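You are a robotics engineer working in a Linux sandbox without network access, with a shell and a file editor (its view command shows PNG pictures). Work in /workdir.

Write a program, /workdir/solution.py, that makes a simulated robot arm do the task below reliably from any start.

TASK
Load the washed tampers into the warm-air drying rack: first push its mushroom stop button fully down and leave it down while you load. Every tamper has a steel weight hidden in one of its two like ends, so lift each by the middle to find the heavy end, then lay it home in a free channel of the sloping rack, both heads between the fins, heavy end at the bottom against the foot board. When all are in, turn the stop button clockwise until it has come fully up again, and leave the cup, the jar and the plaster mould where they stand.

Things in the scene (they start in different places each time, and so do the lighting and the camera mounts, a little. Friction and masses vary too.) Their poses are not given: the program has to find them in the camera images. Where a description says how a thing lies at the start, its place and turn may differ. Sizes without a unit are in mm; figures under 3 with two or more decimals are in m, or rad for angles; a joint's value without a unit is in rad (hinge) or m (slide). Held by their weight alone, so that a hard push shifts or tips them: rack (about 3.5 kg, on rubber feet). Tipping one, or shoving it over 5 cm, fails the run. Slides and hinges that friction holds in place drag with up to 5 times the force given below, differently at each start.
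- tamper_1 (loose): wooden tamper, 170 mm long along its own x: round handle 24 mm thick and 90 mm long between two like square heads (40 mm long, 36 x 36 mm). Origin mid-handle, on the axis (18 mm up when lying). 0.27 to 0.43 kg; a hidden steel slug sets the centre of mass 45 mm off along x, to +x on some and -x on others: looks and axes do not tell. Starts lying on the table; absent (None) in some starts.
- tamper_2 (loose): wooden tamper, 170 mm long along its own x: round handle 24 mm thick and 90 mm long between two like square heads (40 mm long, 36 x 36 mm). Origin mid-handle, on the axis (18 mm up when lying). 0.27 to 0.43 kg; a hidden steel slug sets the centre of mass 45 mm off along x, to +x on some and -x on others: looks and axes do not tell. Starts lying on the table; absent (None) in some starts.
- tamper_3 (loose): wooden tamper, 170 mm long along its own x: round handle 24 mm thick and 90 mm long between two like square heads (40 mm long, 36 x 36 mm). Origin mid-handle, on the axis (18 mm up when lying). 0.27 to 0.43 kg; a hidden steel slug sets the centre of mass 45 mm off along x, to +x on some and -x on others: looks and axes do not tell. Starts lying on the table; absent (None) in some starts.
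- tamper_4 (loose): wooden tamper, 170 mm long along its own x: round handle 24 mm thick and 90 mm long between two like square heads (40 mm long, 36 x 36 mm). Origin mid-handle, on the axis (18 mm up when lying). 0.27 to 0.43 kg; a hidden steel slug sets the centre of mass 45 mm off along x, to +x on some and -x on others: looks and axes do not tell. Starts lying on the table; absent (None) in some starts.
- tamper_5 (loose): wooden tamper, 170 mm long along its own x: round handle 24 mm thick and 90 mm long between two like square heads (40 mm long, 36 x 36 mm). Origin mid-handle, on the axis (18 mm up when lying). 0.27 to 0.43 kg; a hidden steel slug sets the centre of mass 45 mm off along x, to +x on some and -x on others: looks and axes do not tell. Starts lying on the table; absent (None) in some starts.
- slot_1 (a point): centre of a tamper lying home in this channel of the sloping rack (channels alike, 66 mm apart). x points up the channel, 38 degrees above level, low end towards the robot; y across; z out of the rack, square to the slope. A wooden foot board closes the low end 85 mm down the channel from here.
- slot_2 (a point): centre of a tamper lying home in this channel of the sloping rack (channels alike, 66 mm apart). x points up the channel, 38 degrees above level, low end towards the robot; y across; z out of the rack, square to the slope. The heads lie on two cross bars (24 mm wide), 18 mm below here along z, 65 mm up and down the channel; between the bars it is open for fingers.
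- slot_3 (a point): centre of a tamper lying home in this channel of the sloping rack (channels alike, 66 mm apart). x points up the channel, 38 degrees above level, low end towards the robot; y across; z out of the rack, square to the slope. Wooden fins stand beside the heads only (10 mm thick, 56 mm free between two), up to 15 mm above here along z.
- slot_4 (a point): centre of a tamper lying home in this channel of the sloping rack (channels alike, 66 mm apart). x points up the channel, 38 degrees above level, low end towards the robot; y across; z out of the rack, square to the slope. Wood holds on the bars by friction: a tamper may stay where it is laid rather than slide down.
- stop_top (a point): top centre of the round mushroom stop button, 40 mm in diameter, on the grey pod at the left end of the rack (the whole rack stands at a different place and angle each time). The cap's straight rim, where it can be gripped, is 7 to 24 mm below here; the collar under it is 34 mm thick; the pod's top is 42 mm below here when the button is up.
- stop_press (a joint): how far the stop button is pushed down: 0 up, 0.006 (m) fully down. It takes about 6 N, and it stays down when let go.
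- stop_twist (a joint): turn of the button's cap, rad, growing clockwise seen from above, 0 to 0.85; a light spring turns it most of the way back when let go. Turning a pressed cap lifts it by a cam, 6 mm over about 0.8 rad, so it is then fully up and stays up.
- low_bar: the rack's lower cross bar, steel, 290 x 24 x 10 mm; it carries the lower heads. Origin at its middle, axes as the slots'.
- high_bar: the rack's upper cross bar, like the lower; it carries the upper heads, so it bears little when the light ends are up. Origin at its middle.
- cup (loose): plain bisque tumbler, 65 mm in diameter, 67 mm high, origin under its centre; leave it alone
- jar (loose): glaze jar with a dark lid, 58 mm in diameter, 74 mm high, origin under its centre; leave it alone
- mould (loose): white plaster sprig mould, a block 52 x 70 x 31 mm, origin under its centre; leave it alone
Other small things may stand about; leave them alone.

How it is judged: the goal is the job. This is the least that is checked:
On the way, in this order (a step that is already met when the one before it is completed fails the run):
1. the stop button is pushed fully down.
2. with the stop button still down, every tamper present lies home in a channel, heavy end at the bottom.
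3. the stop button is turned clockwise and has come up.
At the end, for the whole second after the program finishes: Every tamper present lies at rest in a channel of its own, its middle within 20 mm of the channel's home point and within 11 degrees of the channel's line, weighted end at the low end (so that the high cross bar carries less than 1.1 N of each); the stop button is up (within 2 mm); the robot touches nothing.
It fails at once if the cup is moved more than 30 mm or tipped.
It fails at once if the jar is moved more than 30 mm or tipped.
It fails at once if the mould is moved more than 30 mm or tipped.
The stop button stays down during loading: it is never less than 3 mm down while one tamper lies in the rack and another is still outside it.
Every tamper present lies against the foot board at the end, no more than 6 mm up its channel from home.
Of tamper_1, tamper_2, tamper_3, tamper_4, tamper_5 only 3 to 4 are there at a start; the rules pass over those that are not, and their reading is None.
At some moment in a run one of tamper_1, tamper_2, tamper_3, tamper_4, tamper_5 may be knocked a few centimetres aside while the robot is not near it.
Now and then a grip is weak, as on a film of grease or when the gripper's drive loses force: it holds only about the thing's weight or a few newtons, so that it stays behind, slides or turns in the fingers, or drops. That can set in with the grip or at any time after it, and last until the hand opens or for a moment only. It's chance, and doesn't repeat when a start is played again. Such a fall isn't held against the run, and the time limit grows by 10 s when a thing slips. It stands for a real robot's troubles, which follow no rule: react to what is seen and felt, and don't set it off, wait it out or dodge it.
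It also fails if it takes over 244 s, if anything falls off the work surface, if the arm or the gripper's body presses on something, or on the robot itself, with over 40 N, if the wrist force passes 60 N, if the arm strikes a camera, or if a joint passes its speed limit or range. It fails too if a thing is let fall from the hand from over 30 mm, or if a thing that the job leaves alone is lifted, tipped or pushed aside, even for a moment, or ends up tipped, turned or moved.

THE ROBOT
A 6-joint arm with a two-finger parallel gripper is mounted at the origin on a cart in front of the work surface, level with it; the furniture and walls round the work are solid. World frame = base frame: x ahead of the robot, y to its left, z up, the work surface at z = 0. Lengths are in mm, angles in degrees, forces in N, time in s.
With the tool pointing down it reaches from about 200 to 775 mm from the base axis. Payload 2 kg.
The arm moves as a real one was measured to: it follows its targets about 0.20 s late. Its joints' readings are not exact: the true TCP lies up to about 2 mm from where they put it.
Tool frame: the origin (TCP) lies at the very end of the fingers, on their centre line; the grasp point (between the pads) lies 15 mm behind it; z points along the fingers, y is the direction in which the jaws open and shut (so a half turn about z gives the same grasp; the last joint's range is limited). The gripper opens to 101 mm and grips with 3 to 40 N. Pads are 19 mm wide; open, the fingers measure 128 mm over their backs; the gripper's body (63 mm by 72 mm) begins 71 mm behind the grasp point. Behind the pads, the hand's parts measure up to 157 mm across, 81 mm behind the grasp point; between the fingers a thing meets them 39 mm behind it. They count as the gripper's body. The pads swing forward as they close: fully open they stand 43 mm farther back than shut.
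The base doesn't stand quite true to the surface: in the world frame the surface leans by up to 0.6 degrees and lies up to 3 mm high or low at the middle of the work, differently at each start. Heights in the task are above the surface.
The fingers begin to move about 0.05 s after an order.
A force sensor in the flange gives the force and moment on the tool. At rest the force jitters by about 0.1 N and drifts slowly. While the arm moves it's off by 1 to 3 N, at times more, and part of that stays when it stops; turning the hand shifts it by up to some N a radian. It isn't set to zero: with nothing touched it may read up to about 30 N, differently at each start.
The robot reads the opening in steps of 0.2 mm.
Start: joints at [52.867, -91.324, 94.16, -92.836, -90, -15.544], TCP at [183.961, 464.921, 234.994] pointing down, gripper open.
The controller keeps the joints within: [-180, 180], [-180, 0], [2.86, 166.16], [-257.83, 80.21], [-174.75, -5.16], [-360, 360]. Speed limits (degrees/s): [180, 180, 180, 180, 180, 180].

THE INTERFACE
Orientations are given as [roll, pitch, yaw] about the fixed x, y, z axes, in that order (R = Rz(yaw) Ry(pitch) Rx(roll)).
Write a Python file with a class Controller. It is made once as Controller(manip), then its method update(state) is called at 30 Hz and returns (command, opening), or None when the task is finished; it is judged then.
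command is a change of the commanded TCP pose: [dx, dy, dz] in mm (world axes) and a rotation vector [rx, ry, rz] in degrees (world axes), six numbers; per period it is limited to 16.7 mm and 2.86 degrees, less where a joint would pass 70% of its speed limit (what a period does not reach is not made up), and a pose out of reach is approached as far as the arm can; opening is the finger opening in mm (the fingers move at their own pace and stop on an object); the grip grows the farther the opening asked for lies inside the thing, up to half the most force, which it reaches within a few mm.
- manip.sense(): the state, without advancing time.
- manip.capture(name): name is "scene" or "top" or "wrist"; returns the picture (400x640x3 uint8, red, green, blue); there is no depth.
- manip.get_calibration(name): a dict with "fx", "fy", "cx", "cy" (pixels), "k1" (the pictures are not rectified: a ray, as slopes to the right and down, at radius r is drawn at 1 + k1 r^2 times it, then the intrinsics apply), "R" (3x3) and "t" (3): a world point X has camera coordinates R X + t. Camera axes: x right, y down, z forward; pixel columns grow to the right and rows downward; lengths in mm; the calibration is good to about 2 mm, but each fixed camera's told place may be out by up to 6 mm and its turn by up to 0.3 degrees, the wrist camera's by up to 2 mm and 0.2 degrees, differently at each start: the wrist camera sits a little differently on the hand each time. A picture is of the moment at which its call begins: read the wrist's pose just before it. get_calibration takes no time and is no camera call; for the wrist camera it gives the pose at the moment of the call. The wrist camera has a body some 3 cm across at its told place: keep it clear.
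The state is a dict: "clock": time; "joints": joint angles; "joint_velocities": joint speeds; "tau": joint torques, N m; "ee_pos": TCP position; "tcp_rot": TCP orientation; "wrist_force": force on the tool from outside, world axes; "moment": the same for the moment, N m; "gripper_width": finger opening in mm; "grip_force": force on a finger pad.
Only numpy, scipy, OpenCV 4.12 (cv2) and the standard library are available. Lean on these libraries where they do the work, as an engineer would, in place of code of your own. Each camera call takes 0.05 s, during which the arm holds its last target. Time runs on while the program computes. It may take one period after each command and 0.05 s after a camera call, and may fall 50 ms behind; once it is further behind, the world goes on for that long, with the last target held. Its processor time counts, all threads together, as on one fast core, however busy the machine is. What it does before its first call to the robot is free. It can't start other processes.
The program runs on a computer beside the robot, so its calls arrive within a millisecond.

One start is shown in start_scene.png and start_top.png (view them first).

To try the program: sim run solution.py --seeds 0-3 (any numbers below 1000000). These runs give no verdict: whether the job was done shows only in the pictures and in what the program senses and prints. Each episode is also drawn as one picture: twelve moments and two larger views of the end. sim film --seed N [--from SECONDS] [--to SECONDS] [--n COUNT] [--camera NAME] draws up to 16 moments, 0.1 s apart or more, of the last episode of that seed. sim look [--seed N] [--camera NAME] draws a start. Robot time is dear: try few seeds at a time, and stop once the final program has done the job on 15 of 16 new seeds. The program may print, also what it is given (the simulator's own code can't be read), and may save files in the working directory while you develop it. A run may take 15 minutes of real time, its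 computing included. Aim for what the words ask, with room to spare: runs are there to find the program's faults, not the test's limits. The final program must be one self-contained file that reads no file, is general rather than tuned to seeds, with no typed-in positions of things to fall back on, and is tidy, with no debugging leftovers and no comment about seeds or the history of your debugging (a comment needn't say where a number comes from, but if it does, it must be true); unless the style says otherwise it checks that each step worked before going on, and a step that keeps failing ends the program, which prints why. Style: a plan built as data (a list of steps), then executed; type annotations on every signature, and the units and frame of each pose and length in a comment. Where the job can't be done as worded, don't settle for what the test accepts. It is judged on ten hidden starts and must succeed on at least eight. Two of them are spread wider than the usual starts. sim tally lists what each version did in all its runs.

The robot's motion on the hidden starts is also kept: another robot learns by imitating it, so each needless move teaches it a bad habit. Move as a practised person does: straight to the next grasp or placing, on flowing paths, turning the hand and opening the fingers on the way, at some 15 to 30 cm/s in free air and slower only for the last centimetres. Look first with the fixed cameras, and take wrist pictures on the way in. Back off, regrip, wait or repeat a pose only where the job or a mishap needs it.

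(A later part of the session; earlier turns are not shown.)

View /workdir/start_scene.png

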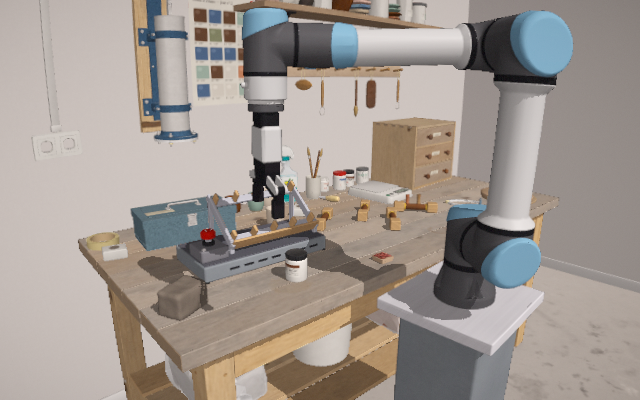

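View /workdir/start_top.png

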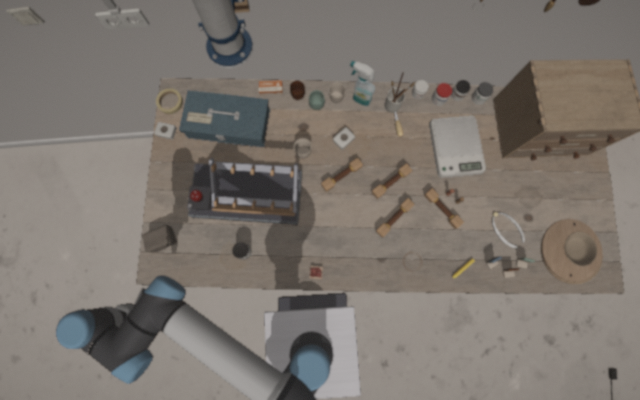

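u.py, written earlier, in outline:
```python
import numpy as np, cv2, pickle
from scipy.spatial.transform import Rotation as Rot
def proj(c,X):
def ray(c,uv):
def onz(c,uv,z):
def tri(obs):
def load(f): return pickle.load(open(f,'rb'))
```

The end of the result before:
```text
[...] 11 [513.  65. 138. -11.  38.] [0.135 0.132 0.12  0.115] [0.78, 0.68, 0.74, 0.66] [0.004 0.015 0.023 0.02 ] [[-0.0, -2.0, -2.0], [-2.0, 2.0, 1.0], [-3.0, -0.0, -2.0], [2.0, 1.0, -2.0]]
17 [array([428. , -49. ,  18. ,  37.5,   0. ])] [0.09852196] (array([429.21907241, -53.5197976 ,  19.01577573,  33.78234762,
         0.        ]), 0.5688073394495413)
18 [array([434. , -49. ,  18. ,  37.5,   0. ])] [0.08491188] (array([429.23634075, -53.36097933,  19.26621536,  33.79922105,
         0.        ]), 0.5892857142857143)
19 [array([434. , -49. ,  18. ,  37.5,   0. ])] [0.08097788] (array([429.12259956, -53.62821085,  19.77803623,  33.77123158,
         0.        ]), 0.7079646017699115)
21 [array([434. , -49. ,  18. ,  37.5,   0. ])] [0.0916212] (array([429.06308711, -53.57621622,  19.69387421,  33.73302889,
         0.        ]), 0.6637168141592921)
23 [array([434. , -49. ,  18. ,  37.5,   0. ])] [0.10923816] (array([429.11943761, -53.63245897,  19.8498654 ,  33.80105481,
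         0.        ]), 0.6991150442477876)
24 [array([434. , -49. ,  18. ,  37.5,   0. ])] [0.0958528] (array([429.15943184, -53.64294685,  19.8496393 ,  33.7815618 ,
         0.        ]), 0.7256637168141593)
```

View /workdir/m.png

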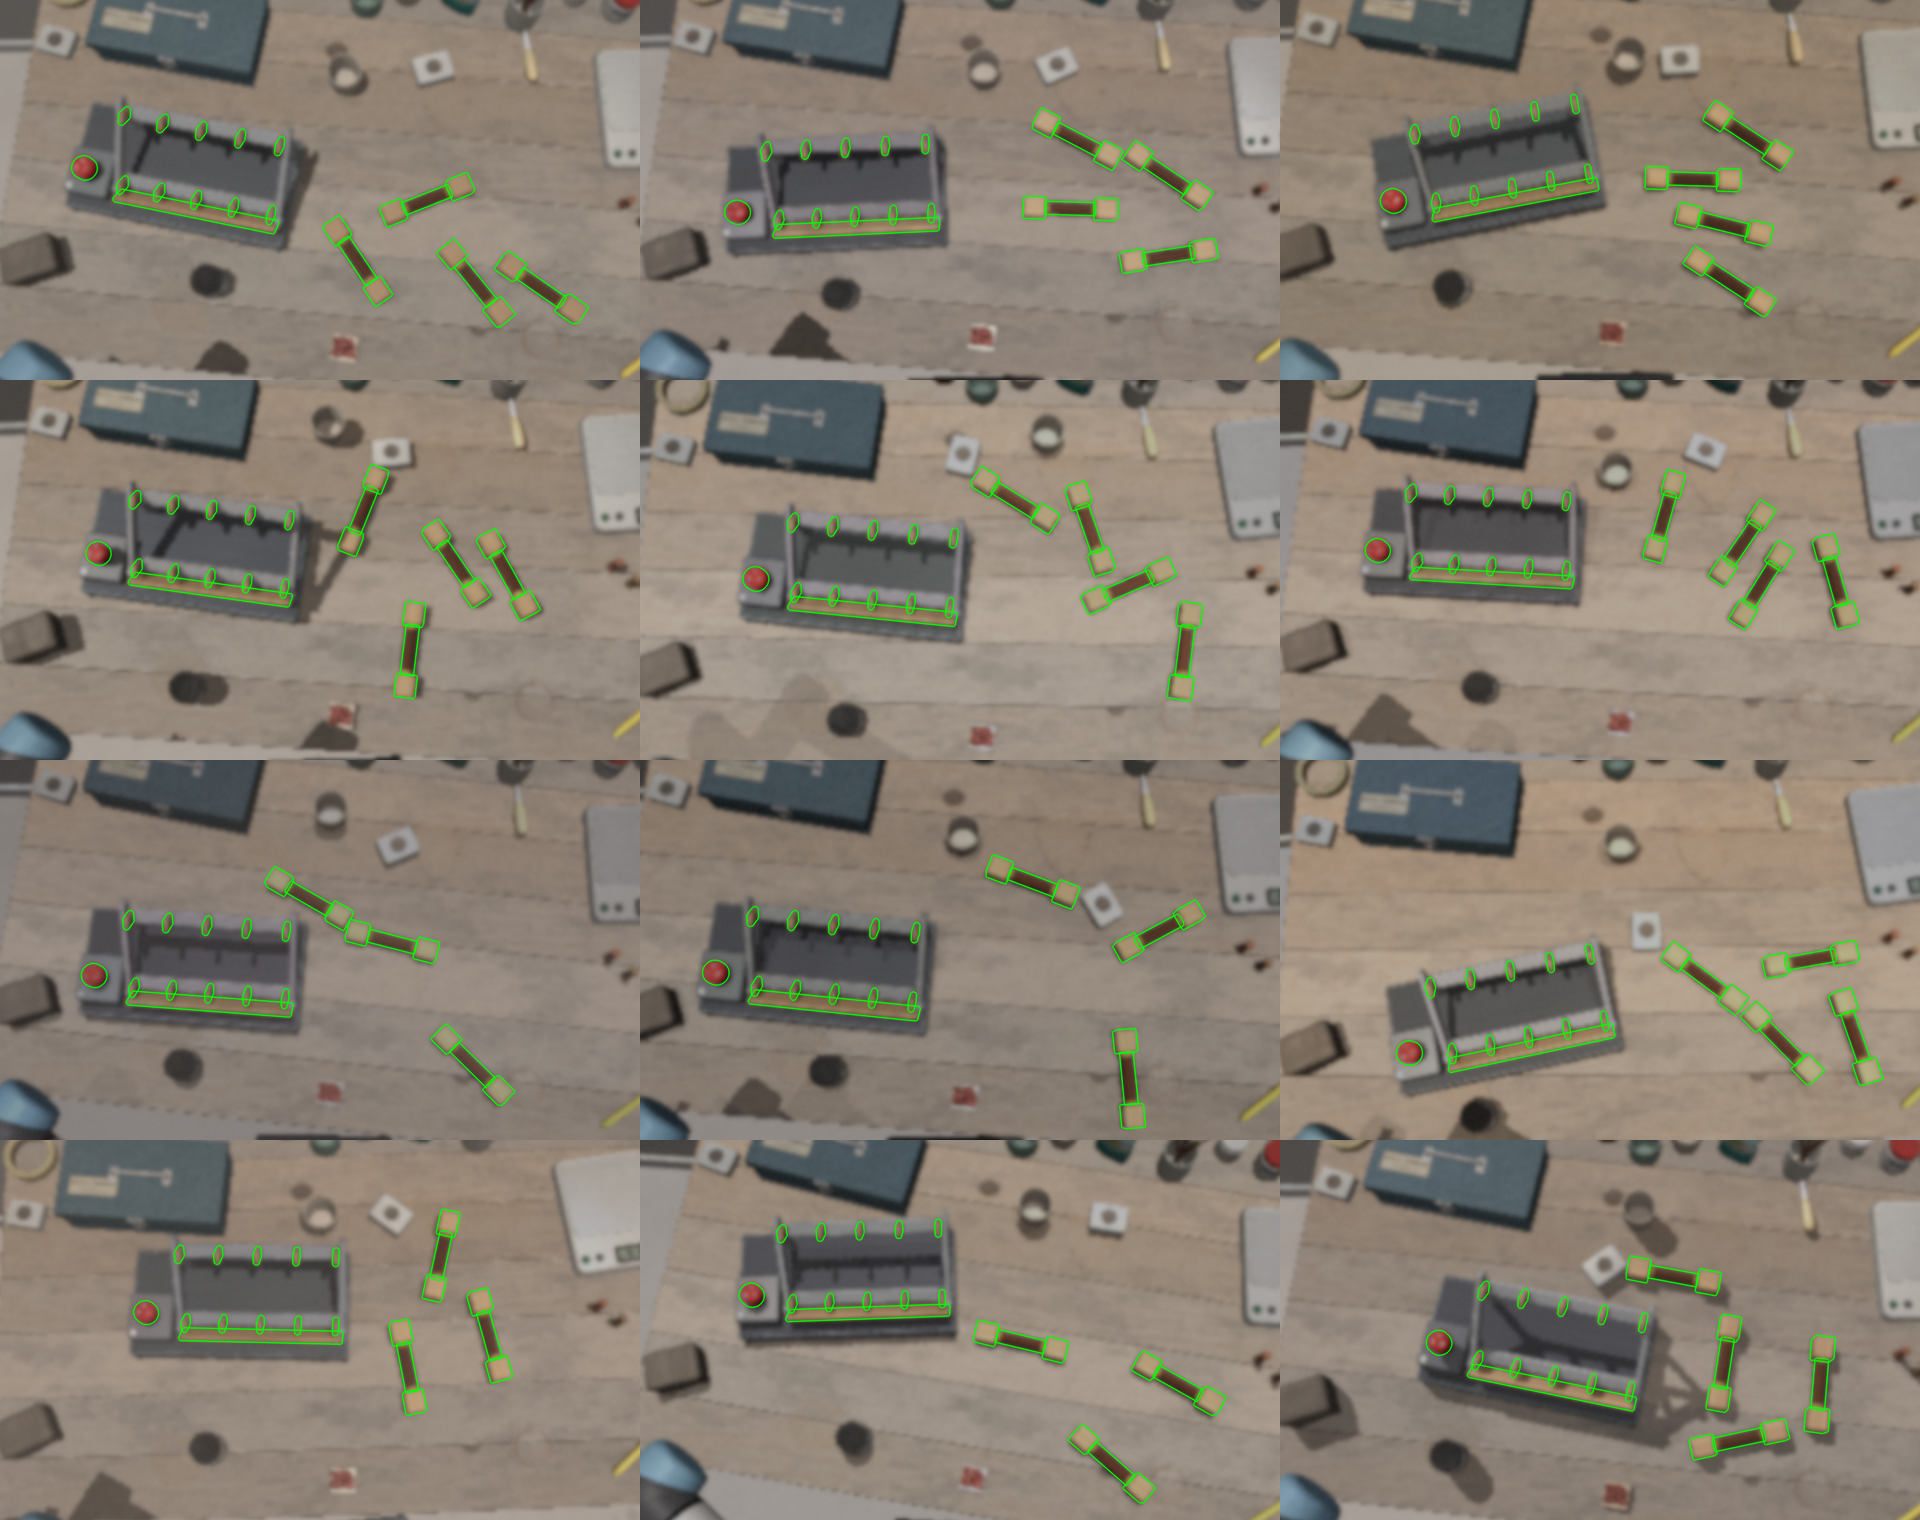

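```bash
cd /workdir; cat > p3.py <<'E'

# ------------------------------------------------------------------------------------------ the arm
# A hand pose is [x, y, z of the TCP (mm), yaw, lean about x, lean about y (degrees)] in the world frame.
# The yaw is not wrapped, so that it also tells how far the last joint is wound.

PERIOD = 1 / 30                                # s
SPEED, TURN_SPEED, JOINT_SPEED = 280.0, 80.0, 100.0     # mm/s, degrees/s, degrees/s
ACCELERATION = 650.0                           # mm/s^2
WRIST_BEHIND, WRIST_ASIDE = 330.0, 133.0       # mm: wrist centre behind the TCP, and beside the arm's plane
DOWN = np.diag([1.0, -1.0, -1.0])


def tool_axes(poses: Array) -> Array:
    """World axes of the tool for one hand pose or for many."""
    lean = Rotation.from_rotvec(poses[..., 4:] @ np.eye(2, 3), degrees=True)
    return (lean * Rotation.from_rotvec(poses[..., 3:4] * Z_AXIS, degrees=True)).as_matrix() @ DOWN


def hand_pose(tool: Frame, near_yaw: float) -> Array:
    """The hand pose of a tool frame (world), wound as near as can be to `near_yaw` degrees."""
    lean = Rotation.align_vectors([tool.axes[:, 2]], [-Z_AXIS])[0]
    ahead = lean.inv().apply(tool.axes[:, 0])
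    yaw = near_yaw + wrap(np.degrees(np.arctan2(ahead[1], ahead[0])) - near_yaw)
    if abs(yaw) > 300:
        yaw -= np.copysign(360, yaw)
    return np.array([*tool.origin, yaw, *lean.as_rotvec(degrees=True)[:2]])


def shifted(pose: Array, shift: Array) -> Array:
    """A pose moved by `shift` (mm, world)."""
    return np.append(pose[:3] + shift, pose[3:])


def hand_parts(opening: float) -> list[Array]:
    """Convex pieces of the fingers and the gripper's body (mm, tool frame) at an opening in mm."""
    half = opening / 2
    tip = np.sqrt(55 ** 2 - (half + 3.3) ** 2) - 55
    finger = [(x, half + y, tip + z) for x in (-9.5, 9.5) for y, z in ((0, 0), (13.5, 0), (0, -30), (15, -25))]
    link = [(x, y, z) for x in (-15, 15)
            for y, z in ((half + 3, tip - 28), (half + 29, tip - 44), (half + 30, tip - 62), (5, -90), (34, -110))]
    sides = [np.array(piece) * [1, side, 1] for piece in (finger, link) for side in (-1, 1)]
    return [*sides, box((0, 0, -125), (63, 72, 78), 4)[::3]]


def hand_points(opening: float) -> Array:
    """Points (mm, tool frame) that stand for the whole hand, with its camera, in clearance checks."""
    return np.vstack([*hand_parts(opening), box((89, 0, -174), (40, 40, 40), 1)[::6]])


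def spline(controls: Sequence[Array], count: int) -> Array:
    """Hand poses along a curve that rounds off the corners of the polygon `controls`."""
    degree = min(2, len(controls) - 1)
    knots = np.r_[np.zeros(degree), np.linspace(0, 1, len(controls) - degree + 1), np.ones(degree)]
    return BSpline(knots, np.array(controls), degree)(np.linspace(0, 1, count))


def timed(path: Array, start_speed: float, end_speed: float, top_speed: float) -> Array:
    """Resample a dense path of hand poses to one pose a period, within the speed limits (mm/s)."""
    wrist = path[:, :3] - WRIST_BEHIND * tool_axes(path)[:, :, 2]
    reach = np.maximum(np.hypot(wrist[:, 0], wrist[:, 1]), WRIST_ASIDE + 10)
    base = np.diff(np.degrees(np.arctan2(wrist[:, 1], wrist[:, 0]) - np.arcsin(WRIST_ASIDE / reach)))
    moves = np.diff(path, axis=0)
    efforts = np.c_[np.linalg.norm(moves[:, :3], axis=1),
                    np.linalg.norm(moves[:, 3:], axis=1) * SPEED / TURN_SPEED,
                    np.maximum(np.abs(base), np.abs(base - moves[:, 3])) * SPEED / JOINT_SPEED]
    lengths = np.linalg.norm(efforts, 8, axis=1) + 1e-6
    bends = np.linalg.norm(np.diff(moves[:, :3] / lengths[:, None], axis=0), axis=1) / lengths[1:]
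    limits = np.r_[start_speed, np.minimum(top_speed, np.sqrt(1.5 * ACCELERATION / (bends + 1e-9))), end_speed]
    gains = 2 * ACCELERATION * np.r_[0, np.cumsum(lengths)]
    speeding = np.minimum.accumulate(limits ** 2 - gains) + gains
    braking = np.minimum.accumulate((limits ** 2 + 0.7 * gains)[::-1])[::-1] - 0.7 * gains
    speeds = np.sqrt(np.maximum(np.minimum(speeding, braking), 1e-6))
    times = np.r_[0, np.cumsum(2 * lengths / (speeds[:-1] + speeds[1:]))]
    ticks = np.linspace(0, times[-1], int(np.ceil(times[-1] / PERIOD)) + 1)[1:]
    return np.column_stack([np.interp(ticks, times, column) for column in path.T])


class StepFailed(Exception):
    """A step did not work; the message says why."""


class Arm:
    """Keeps the commanded hand pose and makes motions, which yield one command a period."""

    def __init__(self, manip: Any) -> None:
        self.manip = manip
        self.state = manip.sense()
        self.pose = hand_pose(self.tool(), 0.0)
        self.velocity = np.zeros(3)                                  # mm/s, world, as commanded
        self.opening = float(self.state["gripper_width"])            # mm, as commanded
        self.wrenches: deque[Array] = deque(maxlen=30)               # N and N mm, world axes

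    def sense(self, state: dict[str, Any]) -> None:
        self.state = state
        self.wrenches.append(np.append(state["wrist_force"], 1000 * np.asarray(state["moment"])))

    def tool(self) -> Frame:
        """The tool frame (world) as the joints read it."""
        axes = Rotation.from_euler("xyz", self.state["tcp_rot"], degrees=True).as_matrix()
        return Frame(axes, np.array(self.state["ee_pos"], float))

    def wrench(self, periods: int) -> Array:
        """Force and moment on the tool, averaged over the last few periods."""
        return np.mean(list(self.wrenches)[-periods:], axis=0)

    def look(self, camera: str) -> View:
        """Take a picture; in a wrist picture the hand is blanked out."""
        self.state = self.manip.sense()
        calibration = self.manip.get_calibration(camera)
        view = View(self.manip.capture(camera), calibration)
        if camera == "wrist":
            for piece in hand_parts(self.state["gripper_width"]):
                outline = cv2.convexHull(np.round(view.project(self.tool().to_parent(piece))).astype(np.int32))
                cv2.fillConvexPoly(view.features, outline, (0, 0, 0))
                cv2.polylines(view.features, [outline], True, (0, 0, 0), 5)
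        return view

    def command(self, pose: Array) -> Command:
        rotation = Rotation.from_matrix(tool_axes(pose) @ tool_axes(self.pose).T).as_rotvec(degrees=True)
        shift = pose[:3] - self.pose[:3]
        self.pose, self.velocity = pose, shift / PERIOD
        return np.append(shift, rotation), self.opening

    def hold(self, seconds: float) -> Motion:
        for _ in range(round(seconds / PERIOD)):
            yield self.command(self.pose)

    def move(self, *controls: Array, end_speed: float = 0.0, top_speed: float = SPEED,
             watch: Optional[Callable[[], None]] = None) -> Motion:
        """Flow through the hand poses `controls` to the last of them; speeds in mm/s."""
        path = spline([self.pose, *controls], 150)
        for pose in timed(path, float(np.linalg.norm(self.velocity)), end_speed, top_speed):
            yield self.command(pose)
            if watch:
                watch()

E
cat > e2.py <<'E'
import pickle
class Controller:
    def __init__(s,m): s.a=Arm(m); s.m=m; s.g=s.run(); s.log=[]; s.pics=[]
    def update(s,st):
        s.a.sense(st); s.log.append(dict(st,p=s.a.pose.copy(),o=s.a.opening))
        try: return next(s.g)
        except StopIteration: pickle.dump((s.log,s.pics),open('/workdir/data/e2.pk','wb'))
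    def look(s,n='wrist'):
        st=s.m.sense(); c=s.m.get_calibration(n); s.pics.append((s.m.capture(n),c,st,n)); return s.a.look(n)
    def feel(s,d,v,F,L):
        a=s.a; f0=a.wrench(5)[:3]; p0=a.pose.copy()
        for i in range(int(L/v*30)):
            if -(a.wrench(1)[:3]-f0)@d>F: break
            yield a.command(shifted(a.pose,d*v/30))
        print('feel',a.state['clock'],(a.pose-p0)[:3]@d,(a.state['ee_pos']-p0[:3])@d,a.state['ee_pos'])
    def run(s):
        a=s.a; top=s.look('top'); rack=find_rack(top); T=lying_tampers(top,np.array([500,0,22.]),(330,600))
        b=level(rack).to_parent(BUTTON); a.opening=0
        g=np.array([*b,rack[3]+30,0,0])
        yield from a.move(shifted(g,[-60,0,120]),shifted(g,[0,0,80]),end_speed=100)
        rack,sh=fit_outline([s.look()],RACK,rack,(10,10,4,3,0),(18,8,4,2)); print(rack,sh)
        b=level(rack).to_parent(BUTTON); g[:3]=b; print(b)
        yield from a.move(shifted(g,[0,0,40]),shifted(g,[0,0,5])); yield from a.hold(.3); s.look()
        yield from s.feel(-Z_AXIS,6,28,16); yield from a.hold(.4)
        yield from a.move(shifted(g,[0,0,5])); yield from a.hold(.3); s.look()
        yield from a.move(shifted(g,[0,0,130])); s.look()
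        for t,ch in zip(T[:2],CHANNELS[2:]):
            a.opening=42
            g=np.array([*t[:3],a.pose[3]+wrap(t[3]-a.pose[3],180),0,0])
            yield from a.move(shifted(a.pose,[0,0,60]),shifted(g,[0,0,280]),shifted(g,[0,0,120]),end_speed=100)
            v=s.look(); t=lying_tampers(v,t[:3]*[1,1,0]+[0,0,18],(50,50))[0]; t,sh=fit_outline([v],TAMPER,t,(8,8,4,6,0)); print(t,sh)
            g=np.array([*t[:2],t[2]-11,a.pose[3]+wrap(t[3]-a.pose[3],180),0,0])
            yield from a.move(shifted(g,[0,0,60]),g); yield from a.hold(.25); a.opening=10; yield from a.hold(.6)
            yield from a.move(shifted(g,[0,0,95])); yield from a.hold(.5); s.look()
            M=(a.wrench(5)-w0) if 0 else None
            w1=a.wrench(5); w0=np.r_[s.log[-62]['wrist_force'],1000*s.log[-62]['moment']]
            heavy=-np.sign((w1-w0)[3:]@a.tool().axes[:,1]); print('dw',w1-w0,heavy)
            S=rod_frame(rack); ax=S.axes@(DOWN if heavy<0 else np.diag([-1.,1,-1]))
            P=lambda x,z:hand_pose(Frame(ax,S.to_parent([x,ch,z-11])),a.pose[3])
            yield from a.move(shifted(a.pose,[0,0,180]),P(6,150),P(6,50),end_speed=80); s.look()
            yield from a.move(P(6,5)); yield from a.hold(.4); s.look()
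            yield from s.feel(-S.axes[:,0],6,4,12); yield from a.hold(.4); print(S.to_local(a.tool().to_parent([0,0,-11])))
            yield from s.feel(-S.axes[:,2],6,8,12); yield from a.hold(.4); print(S.to_local(a.tool().to_parent([0,0,-11])))
            a.opening=40; yield from a.hold(.5); s.look()
            yield from a.move(P(0,60),end_speed=100); s.look()
        g=np.array([*b,a.pose[3]+wrap(rack[3]+115-a.pose[3],180),0,0]); a.opening=56
        yield from a.move(P(0,120),shifted(g,[0,0,160]),shifted(g,[0,0,60]),end_speed=80); s.look()
        yield from a.move(shifted(g,[0,0,-6-25])); yield from a.hold(.3); s.look(); a.opening=25; yield from a.hold(.6)
        p=shifted(a.pose,[0,0,7]); p[3]-=56
        yield from a.move(p,top_speed=100); yield from a.hold(.4); s.look(); a.opening=56; yield from a.hold(.5); s.look()
        yield from a.move(shifted(p,[0,0,80])); yield from a.hold(.3); s.look()
E
cat p1.py p2.py p3.py e2.py > x.py; sim run x.py --seeds 0; python3 -c "
from u import *
log,P=load('data/e2.pk');g=lambda k:np.array([l[k] for l in log]);t=g('clock')
R=Rot.from_euler('xyz',g('tcp_rot'),degrees=True)
plot([('F',t,g('wrist_force')),('Ftool',t,R.inv().apply(g('wrist_force'))),('Mtool',t,R.inv().apply(g('moment'))),('Mz',t,g('moment')[:,2].clip(-1,1)),('z',t,np.c_[g('ee_pos')[:,2],g('p')[:,2]]),('w',t,np.c_[g('gripper_width'),g('o'),g('grip_force')]),('jv',t,g('joint_velocities'))])
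I=[p[0][...,::-1] for p in P[1:]];I+=[I[0]*0]*(-len(I)%4);print(len(I))
cv2.imwrite('m2.png',cv2.resize(np.vstack([np.hstack(I[k:k+4]) for k in range(0,len(I),4)]),None,fx=.75,fy=.75,interpolation=3))"
```

View /workdir/m.png

View /workdir/m2.png

```text
seed 0: ran (45.47 s)
  peaks (forces smoothed over 0.04 s; joint_speed as a share of its limit): {'wrist_N': 31.67, 'joint_speed': 0.43}
  printed:
    [573.43158449 209.48691344 137.51628842 -11.80298908  38.        ] 0.63
    [577.91876246 411.8476439  128.01628842]
    feel 5.7333 15.999999999999872 12.743332293699154 [578.24022163 412.11185929 120.27295612]
    [ 388.89590518 -265.50947457   17.809399     37.45399113    0.        ] 0.6964285714285714
    dw [  -0.16565476   -0.4619135    -4.6489629    91.97116902 -137.36681941
       -1.85807306] -1.0
    feel 19.1667 6.000000000000535 4.730435427495742 [571.24628652 176.22275076 133.60748176]
    [  1.04079194 -33.0697937    5.33951881]
    feel 20.8667 7.800000000001221 6.366631294260979 [574.56758651 175.50965521 128.12148079]
    [  0.88471161 -32.950173    -1.8498397 ]
    [ 376.12884293 -387.62820644   17.55172126   53.71991725    0.        ] 0.5229357798165137
    dw [   0.13466431    0.5230467    -3.91719141 -124.96203263   78.51295633
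       -6.24566285] 1.0
    feel 32.7667 2.000000000000201 -1.5511567145289291 [562.08910584 110.69858341 138.12854671]
    [  7.28793871 -99.06116035   6.17955862]
    feel 34.5333 8.20000000000121 6.1731944987761365 [565.43014817 110.02095056 131.84467896]
    [  6.50146952 -98.96283461  -1.68412436]
seed 0 drawn, picture: /workdir/pics/film_14_0.png
1 run
24
```

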